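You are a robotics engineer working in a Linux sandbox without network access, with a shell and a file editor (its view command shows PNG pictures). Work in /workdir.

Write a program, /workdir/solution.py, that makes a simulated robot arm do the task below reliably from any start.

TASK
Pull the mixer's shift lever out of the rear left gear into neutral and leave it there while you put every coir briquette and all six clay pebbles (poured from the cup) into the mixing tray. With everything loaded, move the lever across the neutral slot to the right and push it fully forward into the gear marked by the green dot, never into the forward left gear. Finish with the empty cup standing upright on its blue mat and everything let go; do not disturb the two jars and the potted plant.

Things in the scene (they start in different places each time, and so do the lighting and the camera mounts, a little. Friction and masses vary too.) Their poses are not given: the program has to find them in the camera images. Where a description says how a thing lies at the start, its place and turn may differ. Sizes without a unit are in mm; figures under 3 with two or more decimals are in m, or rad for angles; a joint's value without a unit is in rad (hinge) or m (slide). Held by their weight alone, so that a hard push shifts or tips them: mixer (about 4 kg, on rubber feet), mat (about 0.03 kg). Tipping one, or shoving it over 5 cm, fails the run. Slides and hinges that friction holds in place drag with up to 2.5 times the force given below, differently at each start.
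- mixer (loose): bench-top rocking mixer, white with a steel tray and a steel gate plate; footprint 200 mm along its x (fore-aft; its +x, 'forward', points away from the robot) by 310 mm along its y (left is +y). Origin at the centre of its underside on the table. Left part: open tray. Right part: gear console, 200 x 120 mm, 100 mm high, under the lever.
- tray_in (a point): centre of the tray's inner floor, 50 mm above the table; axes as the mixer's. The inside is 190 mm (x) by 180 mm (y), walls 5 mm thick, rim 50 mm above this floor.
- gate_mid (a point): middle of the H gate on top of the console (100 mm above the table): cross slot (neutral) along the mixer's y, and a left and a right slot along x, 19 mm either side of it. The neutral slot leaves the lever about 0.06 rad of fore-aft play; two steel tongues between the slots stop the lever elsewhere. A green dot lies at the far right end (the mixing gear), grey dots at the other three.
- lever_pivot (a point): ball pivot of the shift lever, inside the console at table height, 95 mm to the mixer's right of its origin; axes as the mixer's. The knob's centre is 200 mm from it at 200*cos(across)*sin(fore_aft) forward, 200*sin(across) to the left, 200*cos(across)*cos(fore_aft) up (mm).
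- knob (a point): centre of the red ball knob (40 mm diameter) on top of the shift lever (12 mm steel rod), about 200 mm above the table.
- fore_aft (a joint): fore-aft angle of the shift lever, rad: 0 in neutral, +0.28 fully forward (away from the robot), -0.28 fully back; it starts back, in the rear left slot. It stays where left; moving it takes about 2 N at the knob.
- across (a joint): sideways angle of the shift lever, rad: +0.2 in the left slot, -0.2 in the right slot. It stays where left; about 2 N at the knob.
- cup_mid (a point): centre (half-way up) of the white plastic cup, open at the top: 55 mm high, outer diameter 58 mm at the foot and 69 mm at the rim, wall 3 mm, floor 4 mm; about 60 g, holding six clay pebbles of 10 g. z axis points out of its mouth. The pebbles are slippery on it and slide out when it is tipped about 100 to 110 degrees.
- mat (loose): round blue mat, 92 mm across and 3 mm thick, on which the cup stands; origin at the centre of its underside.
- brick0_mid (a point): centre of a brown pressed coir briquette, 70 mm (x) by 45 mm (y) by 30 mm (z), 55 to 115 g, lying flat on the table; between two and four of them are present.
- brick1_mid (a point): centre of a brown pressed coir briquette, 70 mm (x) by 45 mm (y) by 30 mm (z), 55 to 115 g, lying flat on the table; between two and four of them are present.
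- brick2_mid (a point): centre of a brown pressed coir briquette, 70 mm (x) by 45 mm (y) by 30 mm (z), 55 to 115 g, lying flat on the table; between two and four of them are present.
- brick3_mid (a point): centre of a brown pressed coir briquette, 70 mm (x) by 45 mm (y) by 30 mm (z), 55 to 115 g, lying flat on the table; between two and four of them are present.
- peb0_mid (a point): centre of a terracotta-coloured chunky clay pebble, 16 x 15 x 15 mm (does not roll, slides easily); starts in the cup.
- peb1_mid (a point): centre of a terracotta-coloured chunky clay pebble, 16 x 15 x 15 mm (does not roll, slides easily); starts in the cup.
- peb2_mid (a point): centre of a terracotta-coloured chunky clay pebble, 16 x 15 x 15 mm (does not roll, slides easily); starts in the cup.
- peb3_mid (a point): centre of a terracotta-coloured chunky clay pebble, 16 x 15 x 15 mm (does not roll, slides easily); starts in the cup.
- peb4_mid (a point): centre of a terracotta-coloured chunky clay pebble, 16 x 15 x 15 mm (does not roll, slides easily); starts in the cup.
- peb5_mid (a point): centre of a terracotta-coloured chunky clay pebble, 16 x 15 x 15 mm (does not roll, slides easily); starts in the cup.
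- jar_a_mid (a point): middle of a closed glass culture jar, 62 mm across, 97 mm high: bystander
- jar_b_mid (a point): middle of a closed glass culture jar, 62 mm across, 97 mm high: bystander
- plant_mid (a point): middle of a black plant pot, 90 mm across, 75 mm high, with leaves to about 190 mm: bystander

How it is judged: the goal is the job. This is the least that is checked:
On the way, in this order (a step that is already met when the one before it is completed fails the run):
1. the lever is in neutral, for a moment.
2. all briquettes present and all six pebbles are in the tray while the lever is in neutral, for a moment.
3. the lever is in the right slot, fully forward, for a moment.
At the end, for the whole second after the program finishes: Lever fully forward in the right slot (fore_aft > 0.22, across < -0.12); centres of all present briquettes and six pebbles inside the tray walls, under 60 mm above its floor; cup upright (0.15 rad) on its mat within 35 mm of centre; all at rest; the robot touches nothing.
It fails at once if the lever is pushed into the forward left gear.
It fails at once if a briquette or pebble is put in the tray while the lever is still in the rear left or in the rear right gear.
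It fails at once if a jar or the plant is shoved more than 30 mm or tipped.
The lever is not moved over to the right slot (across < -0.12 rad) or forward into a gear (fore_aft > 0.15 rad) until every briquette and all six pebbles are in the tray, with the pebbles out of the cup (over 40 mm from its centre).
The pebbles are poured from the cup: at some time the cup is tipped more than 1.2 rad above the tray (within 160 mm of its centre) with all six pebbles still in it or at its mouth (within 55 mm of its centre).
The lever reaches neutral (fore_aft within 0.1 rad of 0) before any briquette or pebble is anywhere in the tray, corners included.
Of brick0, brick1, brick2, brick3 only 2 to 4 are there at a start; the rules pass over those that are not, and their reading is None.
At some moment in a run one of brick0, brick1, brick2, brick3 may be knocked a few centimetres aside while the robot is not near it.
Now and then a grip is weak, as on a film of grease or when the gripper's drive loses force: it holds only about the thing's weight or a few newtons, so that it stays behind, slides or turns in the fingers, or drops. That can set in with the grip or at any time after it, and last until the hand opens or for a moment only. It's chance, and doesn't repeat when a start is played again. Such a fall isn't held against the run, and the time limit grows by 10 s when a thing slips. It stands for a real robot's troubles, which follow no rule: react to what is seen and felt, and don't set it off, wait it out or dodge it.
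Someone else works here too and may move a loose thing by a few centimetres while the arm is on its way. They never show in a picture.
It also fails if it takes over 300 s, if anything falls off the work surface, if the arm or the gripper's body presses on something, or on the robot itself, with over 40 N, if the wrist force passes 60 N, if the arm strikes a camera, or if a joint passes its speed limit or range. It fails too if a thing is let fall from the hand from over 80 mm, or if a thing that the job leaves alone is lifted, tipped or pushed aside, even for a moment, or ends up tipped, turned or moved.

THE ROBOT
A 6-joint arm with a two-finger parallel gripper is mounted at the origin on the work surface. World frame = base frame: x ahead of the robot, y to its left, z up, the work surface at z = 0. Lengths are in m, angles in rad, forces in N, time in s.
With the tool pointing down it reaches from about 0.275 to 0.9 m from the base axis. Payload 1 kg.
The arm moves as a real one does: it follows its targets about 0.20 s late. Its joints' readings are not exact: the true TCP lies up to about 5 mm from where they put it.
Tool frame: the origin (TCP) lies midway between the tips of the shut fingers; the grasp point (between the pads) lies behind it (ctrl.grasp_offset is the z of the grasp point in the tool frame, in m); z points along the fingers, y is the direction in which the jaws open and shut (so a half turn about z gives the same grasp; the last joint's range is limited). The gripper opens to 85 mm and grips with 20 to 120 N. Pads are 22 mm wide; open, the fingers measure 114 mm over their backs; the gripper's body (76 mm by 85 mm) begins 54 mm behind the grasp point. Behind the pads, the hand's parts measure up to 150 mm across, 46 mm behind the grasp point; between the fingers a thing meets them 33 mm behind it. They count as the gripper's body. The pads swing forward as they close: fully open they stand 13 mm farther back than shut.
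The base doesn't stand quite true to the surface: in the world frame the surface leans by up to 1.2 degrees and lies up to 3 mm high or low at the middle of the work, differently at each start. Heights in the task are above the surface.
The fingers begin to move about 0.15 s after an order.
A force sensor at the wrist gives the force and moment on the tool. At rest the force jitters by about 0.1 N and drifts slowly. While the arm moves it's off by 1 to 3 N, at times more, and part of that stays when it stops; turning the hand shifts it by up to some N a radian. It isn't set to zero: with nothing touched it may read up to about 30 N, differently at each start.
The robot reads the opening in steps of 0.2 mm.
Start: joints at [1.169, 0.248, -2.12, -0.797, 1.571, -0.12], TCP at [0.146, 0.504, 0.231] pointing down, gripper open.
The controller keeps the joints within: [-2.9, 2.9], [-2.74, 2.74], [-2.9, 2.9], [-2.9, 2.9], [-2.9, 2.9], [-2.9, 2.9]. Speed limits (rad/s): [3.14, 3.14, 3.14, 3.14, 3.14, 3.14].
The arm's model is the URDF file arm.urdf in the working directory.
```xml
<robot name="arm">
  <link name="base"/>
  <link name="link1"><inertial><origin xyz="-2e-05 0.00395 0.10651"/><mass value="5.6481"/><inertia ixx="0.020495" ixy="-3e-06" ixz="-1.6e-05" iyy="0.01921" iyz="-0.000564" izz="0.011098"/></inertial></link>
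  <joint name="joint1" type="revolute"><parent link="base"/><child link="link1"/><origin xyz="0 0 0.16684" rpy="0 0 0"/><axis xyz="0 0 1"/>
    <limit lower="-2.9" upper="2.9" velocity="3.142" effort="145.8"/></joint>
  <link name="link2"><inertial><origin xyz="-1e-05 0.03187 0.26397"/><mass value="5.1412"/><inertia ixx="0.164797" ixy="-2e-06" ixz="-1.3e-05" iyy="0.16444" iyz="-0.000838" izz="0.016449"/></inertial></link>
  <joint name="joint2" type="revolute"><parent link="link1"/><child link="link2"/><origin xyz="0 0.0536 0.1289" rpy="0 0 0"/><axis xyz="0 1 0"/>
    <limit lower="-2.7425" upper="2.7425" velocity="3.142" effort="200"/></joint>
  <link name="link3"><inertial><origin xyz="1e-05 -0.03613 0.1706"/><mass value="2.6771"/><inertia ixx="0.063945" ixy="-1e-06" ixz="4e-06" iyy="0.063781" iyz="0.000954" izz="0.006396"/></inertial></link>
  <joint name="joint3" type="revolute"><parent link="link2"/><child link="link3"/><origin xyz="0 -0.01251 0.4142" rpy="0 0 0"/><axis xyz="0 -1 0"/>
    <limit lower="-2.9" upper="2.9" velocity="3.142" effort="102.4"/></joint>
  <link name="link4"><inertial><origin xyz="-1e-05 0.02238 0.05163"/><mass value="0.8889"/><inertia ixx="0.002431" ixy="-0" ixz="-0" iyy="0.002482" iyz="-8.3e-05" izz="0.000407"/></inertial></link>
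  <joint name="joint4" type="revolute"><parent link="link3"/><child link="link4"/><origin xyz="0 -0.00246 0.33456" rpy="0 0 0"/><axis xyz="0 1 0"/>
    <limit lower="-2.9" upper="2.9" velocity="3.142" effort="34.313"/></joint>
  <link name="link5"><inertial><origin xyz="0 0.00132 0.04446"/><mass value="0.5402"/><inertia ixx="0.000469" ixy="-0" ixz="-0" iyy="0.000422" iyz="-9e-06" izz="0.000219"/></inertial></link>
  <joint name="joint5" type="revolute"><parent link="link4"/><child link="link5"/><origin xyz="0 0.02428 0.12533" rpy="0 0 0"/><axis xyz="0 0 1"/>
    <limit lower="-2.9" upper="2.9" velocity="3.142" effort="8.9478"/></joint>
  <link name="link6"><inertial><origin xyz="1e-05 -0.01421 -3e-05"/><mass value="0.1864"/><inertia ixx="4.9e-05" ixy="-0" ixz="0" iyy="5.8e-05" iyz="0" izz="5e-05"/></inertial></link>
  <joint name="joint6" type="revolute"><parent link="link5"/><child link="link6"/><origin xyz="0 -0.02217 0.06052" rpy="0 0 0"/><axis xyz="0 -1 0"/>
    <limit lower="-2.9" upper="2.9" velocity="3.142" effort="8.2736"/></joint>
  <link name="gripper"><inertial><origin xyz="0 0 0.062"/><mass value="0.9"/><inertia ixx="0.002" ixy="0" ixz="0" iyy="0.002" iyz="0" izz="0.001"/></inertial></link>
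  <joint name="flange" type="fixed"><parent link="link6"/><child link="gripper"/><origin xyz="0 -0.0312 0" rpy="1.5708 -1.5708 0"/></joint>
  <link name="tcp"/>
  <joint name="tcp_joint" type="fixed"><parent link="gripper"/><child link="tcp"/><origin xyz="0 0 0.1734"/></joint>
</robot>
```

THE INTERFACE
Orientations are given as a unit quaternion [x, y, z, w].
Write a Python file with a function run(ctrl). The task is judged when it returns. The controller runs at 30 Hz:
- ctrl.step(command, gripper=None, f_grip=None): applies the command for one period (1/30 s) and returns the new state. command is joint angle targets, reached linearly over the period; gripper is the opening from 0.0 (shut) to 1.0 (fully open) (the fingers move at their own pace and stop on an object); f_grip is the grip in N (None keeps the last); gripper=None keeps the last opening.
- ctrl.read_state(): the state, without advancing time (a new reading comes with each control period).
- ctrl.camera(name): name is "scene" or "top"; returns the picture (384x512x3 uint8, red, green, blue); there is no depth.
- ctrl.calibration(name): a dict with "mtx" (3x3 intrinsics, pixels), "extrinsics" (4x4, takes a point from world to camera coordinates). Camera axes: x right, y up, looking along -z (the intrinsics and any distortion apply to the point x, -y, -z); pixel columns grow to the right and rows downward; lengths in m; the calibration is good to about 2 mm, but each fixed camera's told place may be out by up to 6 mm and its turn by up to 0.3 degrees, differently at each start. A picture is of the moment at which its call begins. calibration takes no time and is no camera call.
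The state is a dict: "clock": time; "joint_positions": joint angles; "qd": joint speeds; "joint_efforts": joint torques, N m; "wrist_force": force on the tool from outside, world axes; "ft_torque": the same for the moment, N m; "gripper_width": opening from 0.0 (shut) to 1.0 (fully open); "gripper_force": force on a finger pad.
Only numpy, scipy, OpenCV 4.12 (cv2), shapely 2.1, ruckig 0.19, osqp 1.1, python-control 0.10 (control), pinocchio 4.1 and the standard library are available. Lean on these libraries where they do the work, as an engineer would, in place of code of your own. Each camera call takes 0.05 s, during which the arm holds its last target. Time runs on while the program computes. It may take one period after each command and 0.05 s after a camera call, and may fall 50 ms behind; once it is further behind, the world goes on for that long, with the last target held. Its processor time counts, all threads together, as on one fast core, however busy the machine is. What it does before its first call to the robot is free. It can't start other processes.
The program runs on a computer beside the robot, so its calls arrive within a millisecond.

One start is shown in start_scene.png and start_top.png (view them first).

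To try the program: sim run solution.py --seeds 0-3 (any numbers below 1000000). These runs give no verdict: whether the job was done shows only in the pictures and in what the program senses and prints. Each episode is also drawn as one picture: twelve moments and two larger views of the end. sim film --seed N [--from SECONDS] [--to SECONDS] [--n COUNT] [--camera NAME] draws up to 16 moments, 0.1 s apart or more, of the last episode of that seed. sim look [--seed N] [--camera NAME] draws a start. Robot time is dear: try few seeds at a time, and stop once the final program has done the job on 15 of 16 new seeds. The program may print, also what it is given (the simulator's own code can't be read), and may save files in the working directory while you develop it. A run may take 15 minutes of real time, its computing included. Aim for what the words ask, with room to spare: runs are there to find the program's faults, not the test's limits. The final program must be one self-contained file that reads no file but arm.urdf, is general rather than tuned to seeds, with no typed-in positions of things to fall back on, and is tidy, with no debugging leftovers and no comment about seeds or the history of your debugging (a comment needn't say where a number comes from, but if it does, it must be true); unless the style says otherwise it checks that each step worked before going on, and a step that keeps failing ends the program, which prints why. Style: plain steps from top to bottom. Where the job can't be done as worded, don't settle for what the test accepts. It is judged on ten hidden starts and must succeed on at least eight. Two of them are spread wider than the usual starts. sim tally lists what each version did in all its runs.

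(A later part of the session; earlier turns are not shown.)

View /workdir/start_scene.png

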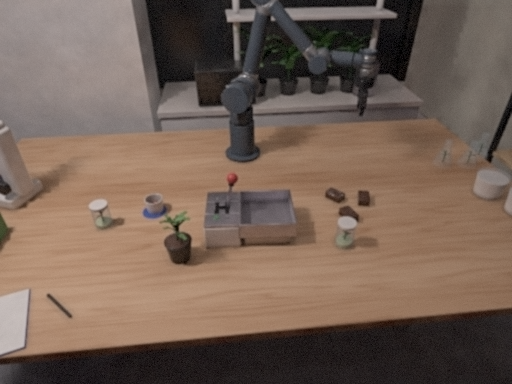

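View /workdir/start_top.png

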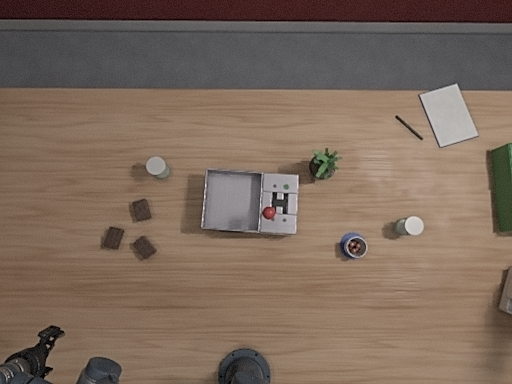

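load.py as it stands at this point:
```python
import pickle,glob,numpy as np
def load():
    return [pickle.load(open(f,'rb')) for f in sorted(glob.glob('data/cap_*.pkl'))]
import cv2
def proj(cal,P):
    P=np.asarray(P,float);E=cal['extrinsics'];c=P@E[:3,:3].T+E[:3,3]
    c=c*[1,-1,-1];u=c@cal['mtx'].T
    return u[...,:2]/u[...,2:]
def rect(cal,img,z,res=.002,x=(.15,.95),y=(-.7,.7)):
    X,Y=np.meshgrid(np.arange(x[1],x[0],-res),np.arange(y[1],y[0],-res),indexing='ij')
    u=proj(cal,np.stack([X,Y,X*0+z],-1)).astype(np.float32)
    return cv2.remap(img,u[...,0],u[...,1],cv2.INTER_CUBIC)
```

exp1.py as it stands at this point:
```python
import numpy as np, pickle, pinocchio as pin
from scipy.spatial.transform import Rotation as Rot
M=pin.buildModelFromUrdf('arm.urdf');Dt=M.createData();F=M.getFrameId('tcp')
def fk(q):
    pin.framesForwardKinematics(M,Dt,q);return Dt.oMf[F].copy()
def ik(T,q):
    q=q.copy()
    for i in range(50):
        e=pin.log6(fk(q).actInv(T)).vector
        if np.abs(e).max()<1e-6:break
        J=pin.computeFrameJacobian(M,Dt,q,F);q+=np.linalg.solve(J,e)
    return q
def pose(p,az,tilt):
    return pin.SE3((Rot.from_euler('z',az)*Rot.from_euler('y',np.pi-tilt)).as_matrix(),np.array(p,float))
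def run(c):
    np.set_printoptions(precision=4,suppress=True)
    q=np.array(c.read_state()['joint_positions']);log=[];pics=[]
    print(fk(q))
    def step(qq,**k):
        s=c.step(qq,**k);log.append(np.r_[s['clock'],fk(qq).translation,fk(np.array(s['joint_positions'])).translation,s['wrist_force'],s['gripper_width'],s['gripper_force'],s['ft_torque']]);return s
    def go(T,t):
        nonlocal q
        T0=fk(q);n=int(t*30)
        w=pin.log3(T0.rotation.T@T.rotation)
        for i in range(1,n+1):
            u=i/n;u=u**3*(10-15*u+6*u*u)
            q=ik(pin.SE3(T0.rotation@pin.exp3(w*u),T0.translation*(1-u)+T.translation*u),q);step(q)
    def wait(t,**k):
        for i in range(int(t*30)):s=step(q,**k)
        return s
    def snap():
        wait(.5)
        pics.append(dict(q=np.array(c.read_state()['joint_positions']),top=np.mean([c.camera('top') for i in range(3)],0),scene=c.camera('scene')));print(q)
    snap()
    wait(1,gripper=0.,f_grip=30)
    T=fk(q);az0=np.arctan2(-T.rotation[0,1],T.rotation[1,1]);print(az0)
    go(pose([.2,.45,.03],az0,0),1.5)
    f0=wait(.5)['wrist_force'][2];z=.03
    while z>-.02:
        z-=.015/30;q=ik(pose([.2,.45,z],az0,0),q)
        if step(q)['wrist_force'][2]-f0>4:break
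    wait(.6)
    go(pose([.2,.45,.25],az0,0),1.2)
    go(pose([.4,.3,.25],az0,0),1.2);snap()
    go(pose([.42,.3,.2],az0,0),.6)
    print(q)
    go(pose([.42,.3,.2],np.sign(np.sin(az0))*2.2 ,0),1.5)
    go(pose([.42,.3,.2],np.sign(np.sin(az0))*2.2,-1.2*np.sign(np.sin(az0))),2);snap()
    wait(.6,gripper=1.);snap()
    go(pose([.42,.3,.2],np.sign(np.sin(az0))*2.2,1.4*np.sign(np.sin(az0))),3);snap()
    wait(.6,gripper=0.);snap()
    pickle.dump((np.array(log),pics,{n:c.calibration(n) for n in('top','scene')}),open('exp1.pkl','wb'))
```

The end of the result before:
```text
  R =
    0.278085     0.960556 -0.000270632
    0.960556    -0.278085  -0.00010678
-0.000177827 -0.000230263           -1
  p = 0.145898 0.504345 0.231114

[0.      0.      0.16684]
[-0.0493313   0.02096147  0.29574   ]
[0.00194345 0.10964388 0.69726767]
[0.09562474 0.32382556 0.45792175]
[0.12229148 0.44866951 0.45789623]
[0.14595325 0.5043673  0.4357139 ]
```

```bash
cd /workdir; python - <<'E'
s=open('exp1.py').read()
s=s.replace("np.sign(np.sin(az0))*2.2 ,","-1.07,").replace("np.sign(np.sin(az0))*2.2,","-1.07,").replace("-1.2*np.sign(np.sin(az0))","1.0").replace("1.4*np.sign(np.sin(az0))","-1.4").replace(".3,.2]",".3,.25]")
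open('exp1.py','w').write(s)
E
sim run exp1.py --seeds 5; python -c "
from load import *
np.set_printoptions(precision=4,suppress=True,linewidth=200)
L,P,C=pickle.load(open('exp1.pkl','rb'))
print(L[15:45:2,[0,10,11]].T)
i=np.argmin(L[:,3]);print(L[i-14:i+25][:,[0,3,6,7,8,9]])
print(L[::12][:,[0,1,4,2,5,3,6,7,8,9]])
from exp1 import fk
o=[]
for p in P[1:]:
  u=proj(C['top'],fk(p['q']).translation);x,y=u.astype(int)
  im=cv2.resize(np.clip(cv2.getRectSubPix(p['top'].astype(np.float32),(120,120),tuple(u))*1.5,0,255).astype(np.uint8),None,fx=5,fy=5,interpolation=cv2.INTER_CUBIC);cv2.circle(im,(300,300),3,(255,0,0),-1);o.append(im)
o.append(cv2.resize(P[3]['scene'][0:250,200:450],(600,600)))
cv2.imwrite('m.png',np.vstack([np.hstack(o[:3]),np.hstack(o[3:])])[...,::-1])
"
```

View /workdir/m.png

```text
seed 5: ran (21.62 s, 0.05 s of it while the program computed)
  peaks (forces smoothed over 0.04 s; joint_speed as a share of its limit): {'wrist_N': 37.44, 'joint_speed': 0.46}
  printed:
      R =
       0.277982    0.960559 -0.00730157
       0.960411   -0.278068  -0.0170033
      -0.018363 -0.00228588   -0.999829
      p = 0.144029 0.499782 0.224361
    
    [ 1.1689  0.2534 -2.1268 -0.7909  1.5709 -0.1201]
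    -1.8525797440303484
    [ 0.5173  0.1584 -2.1622 -0.7497  1.5708 -0.7717]
    [ 0.4981  0.1927 -2.1178 -0.7397  1.5708 -0.791 ]
    [ 0.848   0.3773 -1.9162 -0.2354  0.6579 -0.9807]
    [ 0.848   0.3773 -1.9162 -0.2354  0.6579 -0.9807]
    [ 0.0774  0.4893 -1.7275  0.5273  2.687  -2.781 ]
    [ 0.0774  0.4893 -1.7275  0.5273  2.687  -2.781 ]
seed 5 drawn, picture: /workdir/pics/film_31_5.png
1 run
[[0.7333 0.8    0.8667 0.9333 1.     1.0667 1.1333 1.2    1.2667 1.3333 1.4    1.4667 1.5333 1.6    1.6667]
 [0.9998 0.9998 0.983  0.8844 0.7764 0.6628 0.5455 0.4226 0.2998 0.175  0.054  0.     0.     0.     0.    ]
 [0.     0.     0.     0.     0.     0.     0.     0.     0.     0.     0.     0.     0.     0.     0.    ]]
[[  5.       0.0105   0.0134   3.0172 -15.8722  -3.1596]
 [  5.0333   0.01     0.0129   3.3139 -15.6952  -3.    ]
 [  5.0667   0.0095   0.0124   3.2239 -15.6987  -2.9424]
 [  5.1      0.009    0.0119   3.3489 -15.4892  -3.0133]
 [  5.1333   0.0085   0.0114   3.4214 -15.9682  -2.9032]
 [  5.1667   0.008    0.0109   3.4662 -16.0056  -2.8169]
 [  5.2      0.0075   0.0104   3.3011 -15.9756  -2.9378]
 [  5.2333   0.007    0.0099   3.3444 -16.0051  -2.9469]
 [  5.2667   0.0065   0.0094   3.2694 -15.9532  -2.9411]
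 [  5.3      0.006    0.0089   3.4574 -16.1438  -3.2342]
 [  5.3333   0.0055   0.0084   3.4015 -15.9446  -3.2752]
 [  5.3667   0.005    0.0079   3.2923 -16.0035  -3.174 ]
 [  5.4      0.0045   0.0074   3.3748 -15.9304  -3.2914]
 [  5.4333   0.004    0.0069   3.3235 -16.0722  -3.1761]
 [  5.4667   0.0035   0.0067   1.3957 -19.3223   4.2329]
 [  5.5      0.0035   0.0066  -0.313  -22.7161   9.1564]
 [  5.5333   0.0035   0.0066  -1.5773 -25.2818  14.3888]
 [  5.5667   0.0035   0.0065  -2.7827 -27.5473  18.1611]
 [  5.6      0.0035   0.0065  -3.6984 -29.2046  21.317 ]
 [  5.6333   0.0035   0.0065  -4.6056 -30.5338  23.5442]
 [  5.6667   0.0035   0.0065  -5.1197 -31.4658  25.1274]
 [  5.7      0.0035   0.0065  -5.3885 -32.1603  26.1603]
 [  5.7333   0.0035   0.0065  -5.6364 -32.5199  26.9441]
 [  5.7667   0.0035   0.0065  -5.8992 -32.8719  27.4877]
 [  5.8      0.0035   0.0065  -5.9331 -33.1238  27.8566]
 [  5.8333   0.0035   0.0065  -6.1    -33.3196  28.0325]
 [  5.8667   0.0035   0.0065  -6.1087 -33.3923  28.2729]
 [  5.9      0.0035   0.0065  -6.1288 -33.5033  28.2974]
 [  5.9333   0.0035   0.0065  -6.2339 -33.5528  28.4653]
 [  5.9667   0.0035   0.0065  -6.268  -33.5726  28.4715]
 [  6.       0.0035   0.0065  -6.2629 -33.6491  28.5544]
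 [  6.0333   0.0035   0.0065  -6.2077 -33.6247  28.4448]
 [  6.0667   0.0035   0.0065  -6.2932 -33.7134  28.5383]
 [  6.1      0.0036   0.0065  -6.3128 -33.5398  28.6157]
 [  6.1333   0.0039   0.0065  -6.2363 -33.6329  28.6276]
 [  6.1667   0.0048   0.0065  -6.2497 -33.6245  28.6094]
 [  6.2      0.0063   0.0065  -6.3319 -33.6463  28.5613]
 [  6.2333   0.0088   0.0065  -6.3795 -33.6502  28.5466]
 [  6.2667   0.0122   0.0065  -6.2251 -33.5927  28.6042]]
[[  0.0333   0.144    0.1439   0.4998   0.4994   0.2244   0.2239   3.057  -16.3204  -3.9204]
 [  0.4333   0.144    0.144    0.4998   0.4997   0.2244   0.2242   3.312  -15.8335  -2.8716]
 [  1.0333   0.144    0.144    0.4998   0.4996   0.2244   0.2241   3.1003 -15.9337  -2.9452]
 [  1.4333   0.144    0.144    0.4998   0.4996   0.2244   0.2241   3.1808 -16.0412  -3.19  ]
 [  1.8333   0.1444   0.144    0.4995   0.4996   0.2232   0.2241   3.2488 -16.1037  -3.0016]
 [  2.2333   0.1577   0.1486   0.4876   0.4959   0.177    0.2068   3.2814 -15.8256  -2.5978]
 [  2.6333   0.1843   0.1713   0.4639   0.4773   0.0844   0.1292   2.9143 -15.2904  -2.2062]
 [  3.0333   0.1994   0.1941   0.4506   0.4565   0.0322   0.0495   4.124  -16.4738  -3.6286]
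 [  3.4333   0.2      0.2      0.45     0.4509   0.03     0.0308   3.0883 -16.0654  -3.0949]
 [  3.8333   0.2      0.2001   0.45     0.4502   0.028    0.0301   3.2326 -16.1155  -3.0921]
 [  4.2333   0.2      0.1995   0.45     0.4491   0.022    0.0245   3.3138 -16.0455  -2.869 ]
 [  4.6333   0.2      0.1998   0.45     0.4497   0.016    0.0188   3.557  -15.9669  -3.1105]
 [  5.0333   0.2      0.2      0.45     0.45     0.01     0.0129   3.3139 -15.6952  -3.    ]
 [  5.4333   0.2      0.2      0.45     0.45     0.004    0.0069   3.3235 -16.0722  -3.1761]
 [  5.8333   0.2      0.2001   0.45     0.4501   0.0035   0.0065  -6.1    -33.3196  28.0325]
 [  6.2333   0.2      0.2001   0.45     0.4501   0.0088   0.0065  -6.3795 -33.6502  28.5466]
 [  6.6333   0.2      0.201    0.45     0.4515   0.1139   0.0493   3.7501 -15.6394  -3.9726]
 [  7.0333   0.2      0.2011   0.45     0.4518   0.2368   0.1852   4.3424 -15.9898  -2.9507]
 [  7.4333   0.2043   0.1997   0.4468   0.4495   0.25     0.2459   3.0854 -16.0051  -2.8451]
 [  7.8333   0.2896   0.2398   0.3828   0.4222   0.25     0.2507   2.0263 -15.7103  -3.6561]
 [  8.2333   0.3893   0.349    0.3081   0.3393   0.25     0.2514   4.2889 -15.6369  -3.4662]
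 [  8.6333   0.4      0.3977   0.3      0.3014   0.25     0.2506   3.4806 -15.7858  -3.1317]
 [  9.2333   0.4002   0.3999   0.3      0.3001   0.25     0.25     3.1626 -15.9492  -3.0114]
 [  9.6333   0.4185   0.4091   0.3      0.3001   0.25     0.25     3.2395 -15.9421  -2.8426]
 [ 10.0333   0.42     0.4196   0.3      0.3      0.25     0.2499   3.1555 -16.1121  -2.9489]
 [ 10.4333   0.42     0.4199   0.3      0.3      0.25     0.25     2.6657 -15.4846  -3.0312]
 [ 10.8333   0.42     0.42     0.3      0.3      0.25     0.25     2.7846 -16.0861  -3.3508]
 [ 11.2333   0.42     0.42     0.3      0.3      0.25     0.25     2.8357 -16.5783  -3.2147]
 [ 11.6333   0.42     0.4212   0.3      0.2984   0.25     0.25     3.1743 -16.7181  -2.9249]
 [ 12.0333   0.42     0.4205   0.3      0.2991   0.25     0.2497   2.6563 -16.6301  -2.6171]
 [ 12.4333   0.42     0.42     0.3      0.2992   0.25     0.2488   2.2937 -15.8657  -3.4967]
 [ 12.8333   0.42     0.4196   0.3      0.2994   0.25     0.2483   2.4229 -15.3169  -4.4708]
 [ 13.2333   0.42     0.4198   0.3      0.2999   0.25     0.2487   1.9083 -15.2718  -5.0011]
 [ 13.6333   0.42     0.42     0.3      0.3      0.25     0.25     2.0005 -15.4837  -4.8381]
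 [ 14.2333   0.42     0.42     0.3      0.3      0.25     0.25     2.1428 -15.4274  -4.6928]
 [ 14.6333   0.42     0.42     0.3      0.3      0.25     0.25     2.1657 -15.446   -4.7203]
 [ 15.0333   0.42     0.42     0.3      0.3      0.25     0.25     2.0026 -15.35    -4.7326]
 [ 15.6333   0.42     0.4198   0.3      0.3007   0.25     0.2496   1.7273 -15.7535  -5.2035]
 [ 16.0333   0.42     0.4192   0.3      0.3009   0.25     0.249    1.9019 -15.147   -4.5886]
 [ 16.4333   0.42     0.4189   0.3      0.3001   0.25     0.2485   2.5992 -15.6537  -4.2135]
 [ 16.8333   0.42     0.4188   0.3      0.2996   0.25     0.2477   2.5738 -16.8712  -2.7814]
 [ 17.2333   0.42     0.4169   0.3      0.2994   0.25     0.2478   3.9504 -18.0692  -2.8326]
 [ 17.6333   0.42     0.4172   0.3      0.2997   0.25     0.2484   3.5282 -18.8062  -3.4712]
 [ 18.0333   0.42     0.4186   0.3      0.2999   0.25     0.249    4.1731 -18.5264  -3.4014]
 [ 18.4333   0.42     0.4193   0.3      0.3002   0.25     0.2499   4.1265 -18.8347  -3.8773]
 [ 19.0333   0.42     0.42     0.3      0.3      0.25     0.25     4.0138 -18.8435  -3.8903]
 [ 19.4333   0.42     0.42     0.3      0.3      0.25     0.25     3.9406 -18.8558  -3.8621]
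 [ 19.8333   0.42     0.42     0.3      0.3      0.25     0.25     3.987  -18.8974  -3.9305]]
```

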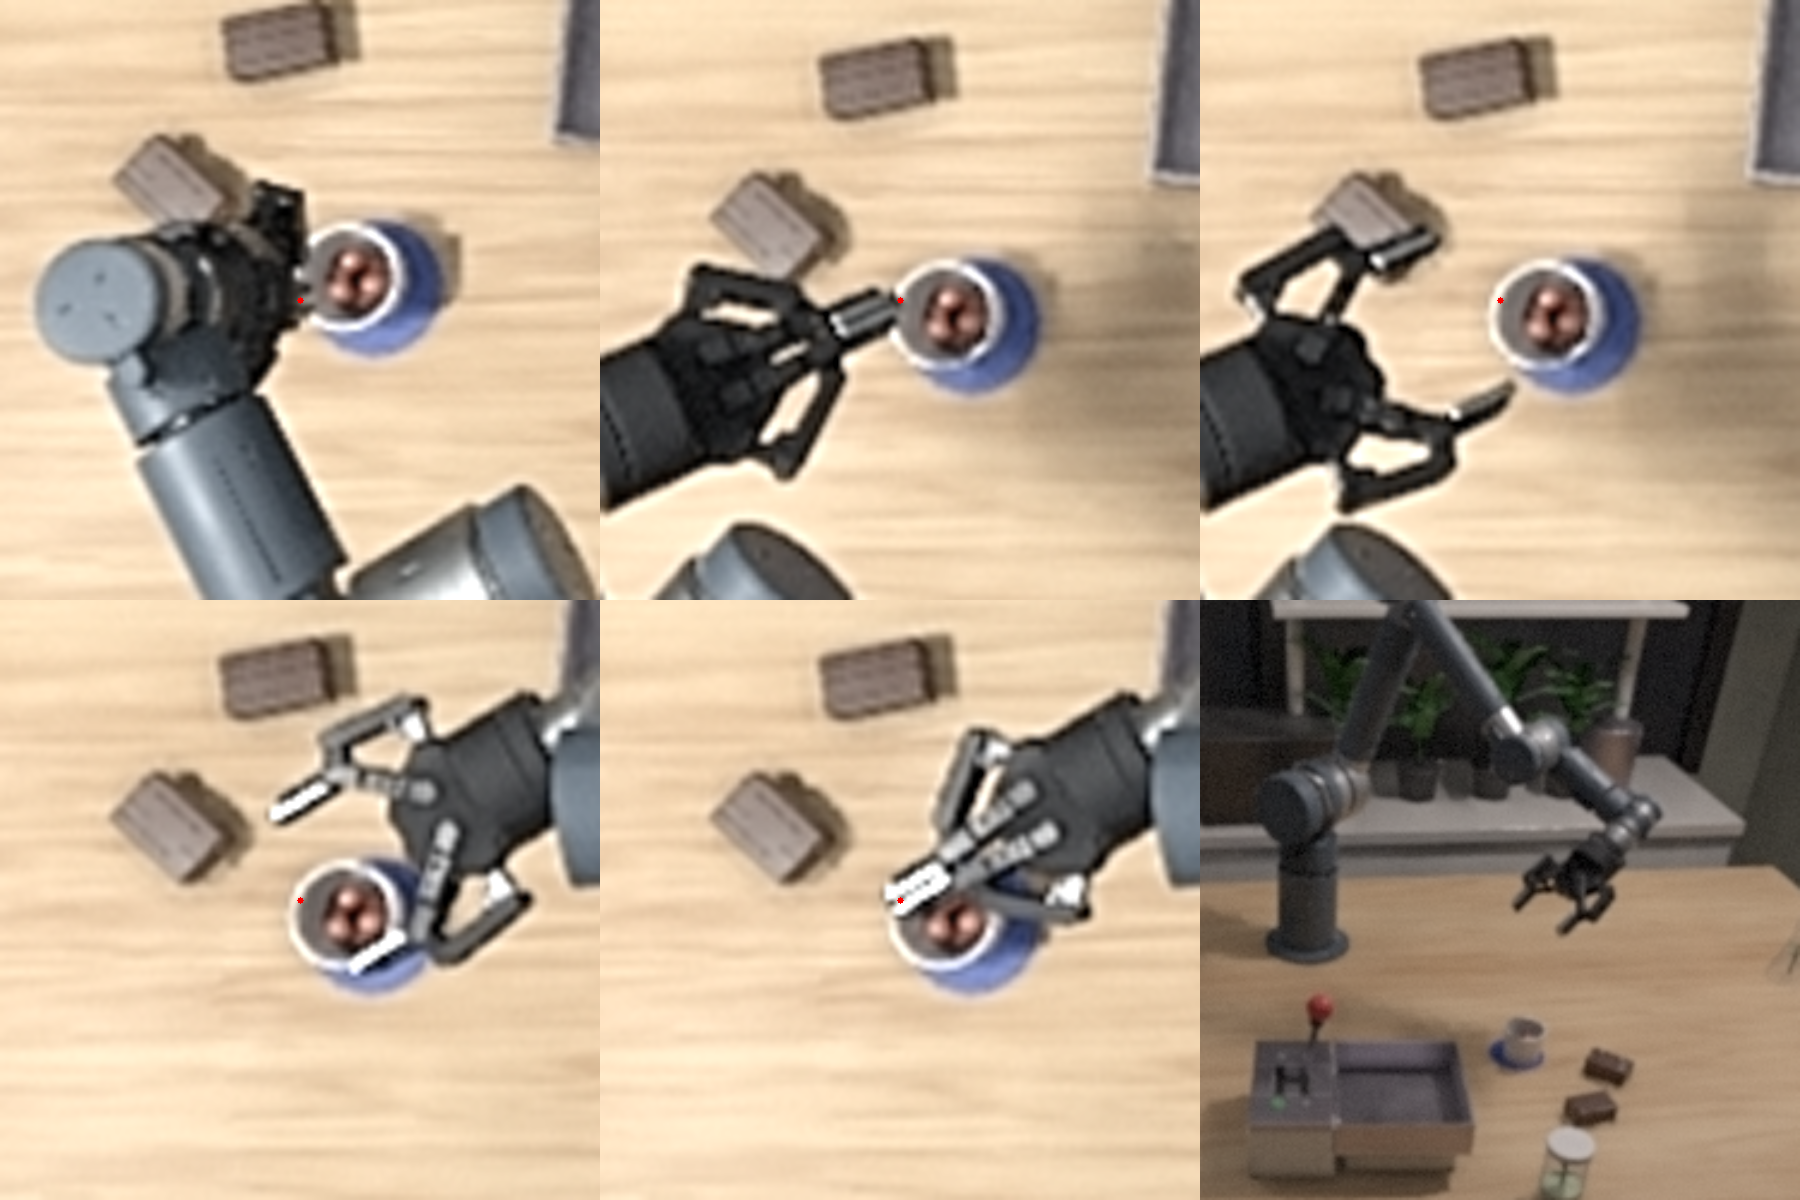

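```bash
cd /workdir; cat > p1_head.py <<'E'
"""Load the rocking mixer and shift it into the mixing gear.

The job is spelled out in run() at the end of the file. Above it are, in order: the cameras,
the model of the scene, the arm, the clearance checks, and the steps of the job.

Places are given in the table's frame (the base frame, tilted onto the surface once the fingers
have felt it). A hand pose is (x, y, z, yaw, lean): the grasp point, the direction towards which
the hand's body leans, and how far it leans from upright. The jaws always close horizontally,
at right angles to yaw.
"""
import itertools
from dataclasses import dataclass

import cv2
import numpy as np
import pinocchio as pin
import ruckig
from scipy import ndimage
from scipy.optimize import least_squares, minimize
from scipy.spatial.transform import Rotation

cv2.setNumThreads(1)

# The things (m, rad)
MIXER_HALF = np.array([0.100, 0.155])
MIXER_TOP = 0.100
TRAY_MID = np.array([0.0, 0.060])        # in the mixer's frame
TRAY_HALF = np.array([0.095, 0.090])
TRAY_FLOOR = 0.050
PIVOT = np.array([0.0, -0.095])          # in the mixer's frame
LEVER_LENGTH, KNOB_RADIUS = 0.200, 0.020
GEAR_FORE, GEAR_ACROSS = 0.28, 0.20
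BRICK_LIES = [(0.070, 0.045, 0.030), (0.070, 0.030, 0.045), (0.045, 0.030, 0.070)]
CUP_HEIGHT, CUP_RIM, CUP_FOOT = 0.055, 0.0345, 0.029
MAT_RADIUS, MAT_TOP = 0.046, 0.003
JAR_RADIUS, JAR_TOP = 0.031, 0.097
POT_RADIUS, POT_TOP = 0.045, 0.075
LEAF_RADIUS, LEAF_TOP = 0.075, 0.195

# The plan view: the part of the table that is searched, and its cell size
PLAN_LOW, PLAN_HIGH, CELL = np.array([0.14, -0.72]), np.array([0.98, 0.72]), 0.003
PLAN_XY = np.stack(np.meshgrid(*[np.arange(a, b, CELL) for a, b in zip(PLAN_LOW, PLAN_HIGH)],
                               indexing="ij"), -1)


class Stop(Exception):
    """The job can't go on; the message says why."""


def turn(angle):
    """2-D rotation matrix."""
    c, s = np.cos(angle), np.sin(angle)
    return np.array([[c, -s], [s, c]])


def heading(angle):
    return np.array([np.cos(angle), np.sin(angle)])


def bearing(xy):
    return np.arctan2(xy[1], xy[0])


def wrap(angle, period=2 * np.pi):
    return (angle + period / 2) % period - period / 2


def at_height(xy, z):
    xy = np.asarray(xy, float)
    return np.concatenate([xy, np.full(xy.shape[:-1] + (1,), z)], -1)


def circle(radius, count=32):
    return radius * heading(np.linspace(0, 2 * np.pi, count, endpoint=False)).T


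@dataclass
class Solid:
    """An upright box with rounded corners; with no half sizes it is a cylinder."""
    xy: np.ndarray
    top: float
    half: tuple = (0.0, 0.0)
    yaw: float = 0.0
    radius: float = 0.0
    bottom: float = -0.05

    def local(self, xy):
        return (xy - self.xy) @ turn(self.yaw)

    def place(self, local_xy):
        return self.xy + np.asarray(local_xy) @ turn(self.yaw).T

    def gap_in_plan(self, xy):
        d = np.abs(self.local(xy)) - self.half
        outside = np.hypot(np.maximum(d[..., 0], 0), np.maximum(d[..., 1], 0))
        return outside + np.minimum(np.maximum(d[..., 0], d[..., 1]), 0) - self.radius

    def gap(self, points):
        side = self.gap_in_plan(points[..., :2])
        over = np.maximum(points[..., 2] - self.top, self.bottom - points[..., 2])
        return np.hypot(np.maximum(side, 0), np.maximum(over, 0)) + np.minimum(np.maximum(side, over), 0)


E
cat > p2_vision.py <<'E'
# ---------------------------------------------------------------------------------- cameras

class Camera:
    """Pinhole camera; `view` takes points to the camera's axes (x right, y down, z ahead)."""

    def __init__(self, calibration):
        self.mtx = np.array(calibration["mtx"], float)
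        self.view = np.diag([1.0, -1.0, -1.0, 1.0]) @ np.array(calibration["extrinsics"], float)

    @property
    def centre(self):
        return np.linalg.inv(self.view)[:3, 3]

    def project(self, points):
        p = (points @ self.view[:3, :3].T + self.view[:3, 3]) @ self.mtx.T
        return p[..., :2] / p[..., 2:]

    def ray(self, pixel):
        d = self.view[:3, :3].T @ np.linalg.solve(self.mtx, [*pixel, 1.0])
        return d / np.linalg.norm(d)

    def sample(self, image, points):
        uv = self.project(points)
        return ndimage.map_coordinates(image, [uv[..., 1], uv[..., 0]], order=1, mode="nearest")

    def plan(self, image, z):
        """The image laid out on the plan view's cells, true for things at height z."""
        cells = np.array([[0, CELL, PLAN_LOW[0]], [CELL, 0, PLAN_LOW[1]], [0, 0, z], [0, 0, 1]])
        return cv2.warpPerspective(image.astype(np.float32), self.mtx @ self.view[:3] @ cells,
                                   PLAN_XY.shape[1::-1], flags=cv2.INTER_LINEAR | cv2.WARP_INVERSE_MAP)

    def outline(self, shape, points):
        """Mask of the points' convex hull."""
        hull = cv2.convexHull(np.round(16 * self.project(points)).astype(np.int32))
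        return cv2.fillConvexPoly(np.zeros(shape, np.uint8), hull, 1, shift=4) > 0

    def cover(self, shape, balls):
        """Mask of what lies behind the balls (x, y, z, radius)."""
        mask = np.zeros(shape, np.uint8)
        depth = balls[:, :3] @ self.view[2, :3] + self.view[2, 3]
        for uv, radius in zip(self.project(balls[:, :3]), self.mtx[0, 0] * balls[:, 3] / depth):
            cv2.circle(mask, (int(uv[0]), int(uv[1])), int(radius) + 4, 1, -1)
        return mask > 0


class Picture:
    """A picture split into colour measures that shadows hardly change."""

    def __init__(self, camera, rgb, arm_balls):
        self.camera = camera
        rgb = np.asarray(rgb, np.float32)
        self.luma = rgb @ np.float32([0.299, 0.587, 0.114])
        self.arm = camera.cover(self.luma.shape, arm_balls)
        r, g, b = cv2.split(cv2.GaussianBlur(rgb, (0, 0), 0.7))
        self.level = cv2.GaussianBlur(self.luma, (0, 0), 1.6) + 3    # the camera blurs colour alike
        self.chroma = r - b
        self.warmth = self.chroma / self.level
        self.red = (r - np.maximum(g, b)) / self.level
        self.green = (g - np.maximum(r, b)) / self.level
        self.blue = (b - np.maximum(r, g)) / self.level
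        table = at_height(PLAN_XY[::8, ::8], 0.0)
        hue = (g - b) / np.maximum(self.chroma, 4)
        self.wood_warmth = np.median(camera.sample(self.warmth, table))
        self.wood_luma = np.median(camera.sample(self.luma, table))
        self.brown = np.median(camera.sample(hue, table)) - hue      # 0 on wood, more on coir
        self.grey = np.clip(1 - self.warmth / self.wood_warmth, 0, 1)

    def shows(self, points):
        """Share of the points that the arm doesn't hide."""
        return 1 - self.camera.sample(self.arm.view(np.uint8), points).mean()


def disc(radius, inner=0.0):
    """Averaging kernel for the plan view: a disc, or a ring from `inner` outward."""
    n = int(radius / CELL) + 1
    r = CELL * np.hypot(*np.mgrid[-n:n + 1, -n:n + 1])
    kernel = np.clip((radius - r) / CELL + 0.5, 0, 1) * np.clip((r - inner) / CELL + 0.5 + (inner == 0), 0, 1)
    return (kernel / kernel.sum()).astype(np.float32)


def average(plan, kernel):
    return cv2.filter2D(plan, -1, kernel)


def peak(score):
    cell = np.unravel_index(np.argmax(score), score.shape)
    return PLAN_XY[cell], score[cell]


def climb(score, start, steps):
    """The nearest maximum of score()."""
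    simplex = np.vstack([np.zeros(len(start)), np.eye(len(start))])
    best = minimize(lambda u: -score(start + u * steps), simplex[0], method="Nelder-Mead",
                    options={"initial_simplex": simplex, "xatol": 0.05, "fatol": np.inf})
    return start + best.x * steps, -best.fun


def solid_mask(pic, solid, margin):
    """Mask of the solid, grown by the margin."""
    corners = np.array([[1, 1], [1, -1], [-1, 1], [-1, -1]]) * solid.half
    xy = solid.place((corners[:, None] + circle(solid.radius + margin, 12)).reshape(-1, 2))
    return pic.camera.outline(pic.luma.shape, np.vstack([at_height(xy, max(solid.bottom, 0)),
                                                         at_height(xy, solid.top)]))


def find_knob(pic, near=None):
    """Pixel at the middle of the red knob, or None."""
    redness = cv2.GaussianBlur(pic.red, (0, 0), 2.0)
    if near is not None:
        redness *= pic.camera.outline(redness.shape, at_height(near + circle(0.13), LEVER_LENGTH))
    v, u = np.unravel_index(np.argmax(redness), redness.shape)
    if redness[v, u] < 0.45:
        return None
    tint = pic.red * pic.level
    rows, cols = np.indices(tint.shape)
    spot = np.hypot(rows - v, cols - u) < 13
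    weight = spot * np.clip(tint / tint[spot].max() - 0.4, 0, 0.2)
    return np.array(ndimage.center_of_mass(weight))[::-1]


def find_mixer(pic):
    """The mixer, from the grey patch round its green dot and then its edges; None if hidden."""
    cam = pic.camera
    grey = cam.plan((pic.grey > 0.55) & ~pic.arm | (pic.red > 0.5), MIXER_TOP) > 0.5
    labels, count = ndimage.label(ndimage.binary_opening(ndimage.binary_fill_holes(grey), np.ones((5, 5))))
    if count == 0:
        return None
    patch = labels == 1 + np.argmax(np.bincount(labels.ravel())[1:])
    _, _, angle = cv2.minAreaRect(PLAN_XY[patch].astype(np.float32))
    dot, greenness = peak(cam.plan(pic.green, MIXER_TOP) * ndimage.binary_erosion(patch, iterations=4))
    if greenness < 0.04:
        return None
    yaw = min(np.radians(angle) + np.arange(4) * np.pi / 2,
              key=lambda a: abs(wrap(bearing(dot - PLAN_XY[patch].mean(0)) - bearing(GREEN_DOT) - a)))
    mixer = Solid(dot - turn(yaw) @ GREEN_DOT, MIXER_TOP, MIXER_HALF, wrap(yaw))

    normals = np.repeat([[1, 0], [-1, 0], [0, 1], [0, -1]], 20, 0)
    along = np.tile(np.linspace(-0.88, 0.88, 20), 4)[:, None]
    edge = (normals + along * np.abs(normals[:, ::-1])) * MIXER_HALF
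    offsets = np.arange(-0.015, 0.0151, 0.0005)
    for _ in range(2):
        lines = at_height(mixer.place(edge[:, None] + normals[:, None] * offsets[:, None]), MIXER_TOP)
        rise = ndimage.gaussian_filter1d(cam.sample(pic.chroma, lines), 4, axis=1, order=1)
        found = lines[np.arange(len(edge)), rise.argmax(1), :2]
        visible = ~cam.sample(pic.arm.view(np.uint8), lines).any(1)
        wall_shows = ((mixer.local(cam.centre[:2]) - edge) * normals).sum(1) > 0
        use = visible & ~wall_shows
        if min(use[:40].sum(), use[40:].sum()) < 10:
            return None
        fit = least_squares(lambda p: (((found - p[:2]) @ turn(p[2]) - edge) * normals).sum(1)[use],
                            [*mixer.xy, mixer.yaw], loss="cauchy", f_scale=0.0015)
        mixer = Solid(fit.x[:2], MIXER_TOP, MIXER_HALF, fit.x[2])
    return mixer if np.median(np.abs(fit.fun)) < 0.003 else None


def knob_place(mixer, fore_aft, across):
    offset = LEVER_LENGTH * np.array([np.cos(across) * np.sin(fore_aft), np.sin(across)])
    return at_height(mixer.place(PIVOT + offset), LEVER_LENGTH * np.cos(across) * np.cos(fore_aft))


def find_lever(pic, mixer):
    """(fore_aft, across) of the lever, or None if the knob is hidden."""
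    pixel = find_knob(pic, mixer.place(PIVOT))
    if pixel is None:
        return None
    angles = least_squares(lambda a: pic.camera.project(knob_place(mixer, *a)) - pixel, [0.0, 0.0]).x
    knob = knob_place(mixer, *angles)
    return angles if pic.shows(knob + at_height(circle(KNOB_RADIUS), 0)) > 0.9 else None


def find_mat(pic):
    """Centre of the blue mat, whose edge shows even with the cup on it; None if hidden."""
    blue = pic.camera.plan((pic.blue > 0.06) & (pic.warmth < -0.15) & ~pic.arm, MAT_TOP)
    xy, share = peak(average(blue, disc(MAT_RADIUS)) - 2 * average(blue, disc(0.07, MAT_RADIUS + 0.002)))
    return xy if share > 0.08 else None


def find_cup(pic, base, hidden):
    """The cup standing at height `base`, found by its thin white rim, and how plain the rim is."""
    z = base + CUP_HEIGHT
    luma = pic.camera.plan(pic.luma / pic.wood_luma, z)
    ridge = average(luma, disc(0.035, 0.031)) - np.maximum(average(luma, disc(0.028, 0.024)),
                                                           average(luma, disc(0.042, 0.038)))
    white = average(pic.camera.plan(pic.grey * ~hidden, z), disc(0.034, 0.028)) > 0.45
    xy, _ = peak(ridge * white)
    rings = np.array([circle(r, 48) for r in (0.027, 0.033, 0.039)])

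    def contrast(centre):
        inner, rim, outer = pic.camera.sample(pic.luma, at_height(centre + rings, z)) / pic.wood_luma
        return np.minimum(rim - (inner + outer) / 2, 0.3).mean()

    xy, plainness = climb(contrast, xy, np.full(2, 0.002))
    return Solid(xy, z, radius=CUP_RIM), plainness


def find_jars(pic, hidden):
    """The two jars, by their round white lids."""
    lid = pic.camera.plan(pic.grey * np.clip(pic.level / pic.wood_luma, 0, 1.3) * ~hidden, JAR_TOP)
    score = average(lid, disc(JAR_RADIUS)) - average(lid, disc(0.055, JAR_RADIUS + 0.002))
    jars = []
    for _ in range(2):
        xy, plainness = peak(score)
        if plainness < 0.3:
            raise Stop("I can't find both jars, so I can't keep clear of them")
        jars.append(Solid(xy, JAR_TOP, radius=JAR_RADIUS + 0.002))
        score[jars[-1].gap_in_plan(PLAN_XY) < 0.03] = 0
    return jars


def find_plant(pic, hidden):
    """The pot, dark or leafy all over, and the room its leaves take."""
    leafy = (pic.green > 0.1) & (pic.level < pic.wood_luma) & ~hidden
    dark = (pic.luma < 0.6 * pic.wood_luma) & ~hidden
    leaves, amount = peak(average(pic.camera.plan(leafy, 0.14), disc(0.05)))
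    if amount < 0.1:
        raise Stop("I can't find the plant, so I can't keep clear of it")
    score = average(pic.camera.plan(leafy | dark, POT_TOP), disc(POT_RADIUS)) \
        + average(pic.camera.plan(dark & ~leafy, POT_TOP), disc(POT_RADIUS, 0.03))
    pot, _ = peak(score * (np.linalg.norm(PLAN_XY - leaves, axis=-1) < 0.04))
    return [Solid(pot, POT_TOP, radius=POT_RADIUS + 0.003),
            Solid((pot + leaves) / 2, LEAF_TOP, radius=LEAF_RADIUS, bottom=POT_TOP)]


def find_bricks(pic, hidden):
    """The briquettes on the table: brown patches, each fitted with a rectangle."""
    cam = pic.camera
    brown = np.clip(pic.brown, 0, 0.25) * (pic.grey < 0.8) * ~hidden
    left = cam.plan(brown, 0.025)
    bricks = []
    for _ in range(6):
        xy, depth = peak(average(left, disc(0.018)))
        if depth < 0.06:
            break
        near = np.linalg.norm(PLAN_XY - xy, axis=-1) < 0.075
        cells, value = PLAN_XY[near], np.minimum(left[near] / depth, 1) - 0.5

        def overlap(p, size):
            gap = Solid(p[:2], 0, np.array(size[:2]) / 2, p[2]).gap_in_plan(cells)
            return value @ np.clip(0.5 - gap / 0.008, 0, 1)

        yaw = max(np.arange(0, np.pi, np.pi / 8), key=lambda a: overlap([*xy, a], BRICK_LIES[0]))
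        fits = [climb(lambda p: overlap(p, size), np.array([*xy, yaw]), np.array([0.005, 0.005, 0.15]))
                for size in BRICK_LIES]
        lie = np.argmax([score * weight for (_, score), weight in zip(fits, (1.15, 1.0, 0.9))])
        (x, y, yaw), score = fits[lie]
        length, width, height = BRICK_LIES[lie]
        patch = Solid(np.array([x, y]), 0.025, (length / 2, width / 2), yaw)
        left[(patch.gap_in_plan(PLAN_XY) < 0.008) | (np.linalg.norm(PLAN_XY - xy, axis=-1) < 0.02)] = 0
        if score > 25:
            sight = at_height(patch.xy, patch.top) - cam.centre
            seen_at = cam.centre + sight * (0.85 * height - cam.centre[2]) / sight[2]
            bricks.append(Solid(seen_at[:2], height, patch.half, yaw))
            bricks[-1].dbg = (round(float(depth), 2), [round(f[1]) for f in fits])
    return bricks


E
sed -i 's/^LEVER_LENGTH, KNOB/GREEN_DOT = np.array([0.052, -0.114])   # in the mixer'"'"'s frame, measured in the pictures\n&/' p1_head.py
cat > tv.py <<'E'
from load import *
import time,sys
exec(open('p1_head.py').read()+open('p2_vision.py').read())
D=load();o=[];avg=[]
np.set_printoptions(precision=3,suppress=True)
def draw(im,cam,s,col,k=2):
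    c=np.array([[1,1],[1,-1],[-1,-1],[-1,1]])*s.half if s.radius==0 else circle(s.radius)
    u=cam.project(at_height(s.place(c),s.top))
    cv2.polylines(im,[np.round(((u+.5)*k-.5)*16).astype(np.int32)],True,col,1,cv2.LINE_AA,4)
for i,d in enumerate(D):
    t0=time.process_time()
    cam=Camera(d['cal']['top']);rgb=np.mean(d['top'][:3],0)
    pic=Picture(cam,rgb,np.array([[.146,.504,.3,.09]]))
    m=find_mixer(pic);lv=find_lever(pic,m);mat=find_mat(pic)
    hid=pic.arm|solid_mask(pic,m,.004)|solid_mask(pic,Solid(knob_place(m,*lv)[:2],.2,radius=.03,bottom=.19),0)
    cup,pl=find_cup(pic,MAT_TOP,hid)
    hid|=solid_mask(pic,cup,.004)|solid_mask(pic,Solid(mat,.003,radius=MAT_RADIUS),.004)
    jars=find_jars(pic,hid)
    for j in jars:hid|=solid_mask(pic,j,.002)
    plant=find_plant(pic,hid)
    hid|=solid_mask(pic,plant[0],.004)
    br=find_bricks(pic,hid)
    print(i,m.xy,round(m.yaw,2),lv,round(pl,2),(cup.xy-mat)*1000,[b.dbg for b in br],[round(m.gap_in_plan(b.xy),3) for b in br],round(time.process_time()-t0,2))
    im=cv2.resize(rgb.astype(np.uint8),None,fx=2,fy=2,interpolation=cv2.INTER_CUBIC)
    for s in [m,cup,Solid(mat,.003,radius=MAT_RADIUS)]+jars+plant+br:draw(im,cam,s,(255,255,0) if s.top!=.045 else (255,0,0))
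    o.append(im[190:590,190:880])
    g=np.stack(np.meshgrid(np.arange(.12,-.12,-.0005),np.arange(.175,-.175,-.0005),indexing='ij'),-1)
    avg.append(np.stack([cam.sample(rgb[...,c],at_height(m.place(g),.1)) for c in range(3)],-1))
for k in range(2):cv2.imwrite(f'm{k}.png',np.vstack([np.hstack(o[k*15+i*3:k*15+i*3+3]) for i in range(5)])[...,::-1])
cv2.imwrite('m.png',np.clip(np.mean(avg,0)*1.4,0,255).astype(np.uint8)[...,::-1])
E
python tv.py
```

```text
Traceback (most recent call last):
  File "/workdir/tv.py", line 14, in <module>
    m=find_mixer(pic);lv=find_lever(pic,m);mat=find_mat(pic)
                         ~~~~~~~~~~^^^^^^^
  File "<string>", line 267, in find_lever
AttributeError: 'NoneType' object has no attribute 'place'
```

```bash
cd /workdir; python - <<'E'
s=open('p2_vision.py').read()
s=s.replace("""    _, _, angle = cv2""","""    middle, _, angle = cv2""").replace("""bearing(dot - PLAN_XY[patch].mean(0)) - bearing(GREEN_DOT) - a""","""bearing(dot - middle) - bearing(PIVOT) - a""").replace("Solid(dot - turn(yaw) @ GREEN_DOT,","Solid(np.array(middle),")
open('p2_vision.py','w').write(s)
E
sed -i '/^GREEN_DOT/d' p1_head.py; python tv.py
```

```text
Traceback (most recent call last):
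  File "/workdir/tv.py", line 14, in <module>
    m=find_mixer(pic);lv=find_lever(pic,m);mat=find_mat(pic)
                         ~~~~~~~~~~^^^^^^^
  File "<string>", line 266, in find_lever
AttributeError: 'NoneType' object has no attribute 'place'
```

```bash
cd /workdir; cat > t.py <<'E'
from load import *
exec(open('p1_head.py').read()+open('p2_vision.py').read())
d=load()[0];cam=Camera(d['cal']['top']);rgb=np.mean(d['top'][:3],0)
pic=Picture(cam,rgb,np.array([[.146,.504,.3,.09]]))
cv2.imwrite('m.png',np.hstack([cam.plan(pic.grey,.1)*255,cam.plan(pic.green,.1)*1000+100,cam.plan(pic.red,.1)*200]))
E
python t.py
```

View /workdir/m.png

```text
[ WARN:0@1.128] global loadsave.cpp:1063 imwrite_ Unsupported depth image for selected encoder is fallbacked to CV_8U.
```

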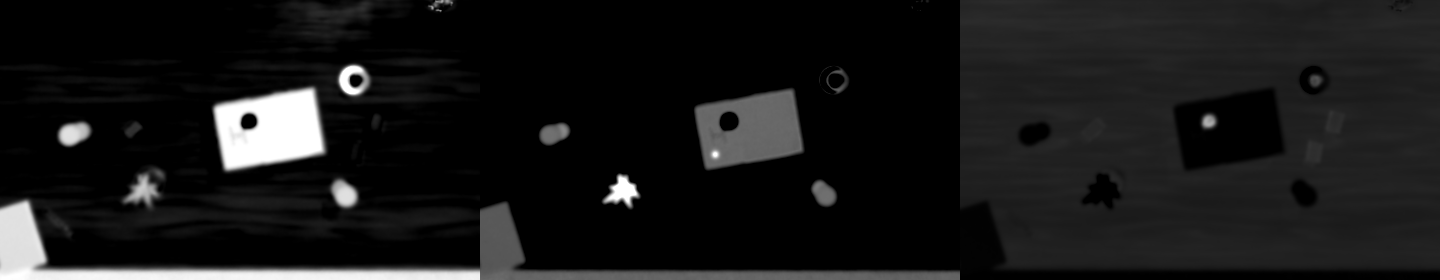

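```bash
cd /workdir; python - <<'E'
s=open('p2_vision.py').read()
a=s.index("    grey = cam.plan((pic.grey > 0.55)");b=s.index("    middle, _, angle")
s=s[:a]+'''    grey = cam.plan((pic.grey > 0.55) & ~pic.arm, MIXER_TOP) > 0.5
    knob, _ = peak(average(cam.plan(pic.red * ~pic.arm, MIXER_TOP), disc(KNOB_RADIUS)))
    at_knob = np.linalg.norm(PLAN_XY - knob, axis=-1) < 0.035
    filled = ndimage.binary_fill_holes(grey | at_knob).astype(np.uint8)
    labels, _ = ndimage.label(cv2.morphologyEx(filled, cv2.MORPH_OPEN, np.uint8(disc(0.045) > 0)))
    patch = (labels == labels[at_knob].max()) & (labels > 0)
    if not patch.any():
        return None
'''+s[b:]
s=s.replace("from the grey patch round its green dot and then its edges","from the grey patch round the knob, its green dot and its edges")
open('p2_vision.py','w').write(s)
E
sed -i 's/np.array(\[0.98, 0.72\])/np.array([0.95, 0.72])/' p1_head.py; python tv.py
```

View /workdir/m0.png

View /workdir/m.png

```text
0 [0.527 0.087] 0.17 [-0.221  0.198] 0.22 [2.113 2.4  ] [(0.22, [86, 84, 69]), (0.22, [93, 86, 70]), (0.22, [92, 84, 70])] [np.float64(0.269), np.float64(0.109), np.float64(0.187)] 0.75
1 [ 0.63  -0.081] -0.2 [-0.257  0.174] 0.29 [10.585  9.117] [(0.16, [94, 90, 70]), (0.15, [90, 87, 70]), (0.15, [95, 86, 71]), (0.14, [97, 80, 72])] [np.float64(0.368), np.float64(0.083), np.float64(0.107), np.float64(0.331)] 1.0
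2 [0.603 0.015] -0.17 [-0.245  0.183] 0.27 [0.067 0.356] [(0.21, [85, 85, 68]), (0.21, [88, 85, 70]), (0.21, [80, 79, 69])] [np.float64(0.103), np.float64(0.265), np.float64(0.232)] 0.65
3 [ 0.554 -0.009] 0.02 [-0.239  0.197] 0.3 [-9.781 17.638] [(0.21, [89, 81, 70]), (0.21, [84, 82, 70]), (0.2, [87, 87, 69]), (0.2, [85, 81, 70]), (0.06, [0, 27, 14])] [np.float64(0.177), np.float64(0.191), np.float64(0.327), np.float64(0.186), np.float64(0.532)] 0.92
4 [0.584 0.014] -0.18 [-0.219  0.176] 0.3 [12.784  5.142] [(0.19, [91, 82, 71]), (0.19, [84, 81, 68]), (0.18, [95, 89, 71]), (0.18, [88, 84, 70])] [np.float64(0.167), np.float64(0.254), np.float64(0.242), np.float64(0.145)] 0.95
5 [0.584 0.028] -0.1 [-0.253  0.187] 0.3 [ 9. 12.] [(0.22, [87, 87, 69]), (0.22, [87, 84, 70]), (0.09, [-16, 27, 18])] [np.float64(0.205), np.float64(0.265), np.float64(0.539)] 0.74
6 [ 0.617 -0.029] -0.05 [-0.246  0.191] 0.28 [0.84  9.971] [(0.15, [98, 87, 71]), (0.13, [90, 83, 70]), (0.13, [96, 86, 70]), (0.13, [86, 82, 69])] [np.float64(0.23), np.float64(0.157), np.float64(0.161), np.float64(0.12)] 0.79
7 [0.522 0.041] 0.11 [-0.224  0.177] 0.27 [-2.449  3.977] [(0.17, [90, 80, 70]), (0.17, [81, 82, 69])] [np.float64(0.177), np.float64(0.227)] 0.61
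8 [ 0.608 -0.02 ] 0.1 [-0.264  0.187] 0.3 [4. 6.] [(0.14, [88, 90, 69]), (0.14, [95, 90, 71])] [np.float64(0.114), np.float64(0.166)] 0.77
9 [0.544 0.067] -0.11 [-0.262  0.184] 0.3 [-2.  3.] [(0.21, [82, 81, 69]), (0.21, [89, 85, 70]), (0.21, [93, 87, 70])] [np.float64(0.152), np.float64(0.087), np.float64(0.292)] 0.98
10 [ 0.571 -0.078] -0.15 [-0.24   0.183] 0.29 [ 2.554 16.954] [(0.18, [88, 87, 70]), (0.16, [95, 89, 70]), (0.14, [90, 85, 71]), (0.1, [9, 30, 25])] [np.float64(0.13), np.float64(0.157), np.float64(0.331), np.float64(0.472)] 1.01
11 [ 0.478 -0.01 ] -0.19 [-0.23   0.169] 0.29 [-7.338  0.603] [(0.17, [86, 82, 69]), (0.17, [84, 84, 69]), (0.16, [83, 79, 70]), (0.06, [-3, 36, 23])] [np.float64(0.17), np.float64(0.312), np.float64(0.168), np.float64(0.557)] 0.79
12 [0.539 0.013] -0.14 [-0.27   0.173] 0.3 [ 7.146 -5.574] [(0.21, [98, 83, 72]), (0.2, [99, 88, 71]), (0.2, [92, 84, 71]), (0.2, [98, 91, 71])] [np.float64(0.297), np.float64(0.135), np.float64(0.16), np.float64(0.19)] 0.82
Traceback (most recent call last):
  File "/workdir/tv.py", line 17, in <module>
    hid|=solid_mask(pic,cup,.004)|solid_mask(pic,Solid(mat,.003,radius=MAT_RADIUS),.004)
                                  ~~~~~~~~~~^^^^^^^^^^^^^^^^^^^^^^^^^^^^^^^^^^^^^^^^^^^^
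  File "<string>", line 204, in solid_mask
  File "<string>", line 91, in place
TypeError: unsupported operand type(s) for +: 'NoneType' and 'float'
```

```text
The path /workdir/m0.png does not exist. Please provide a valid path.
```

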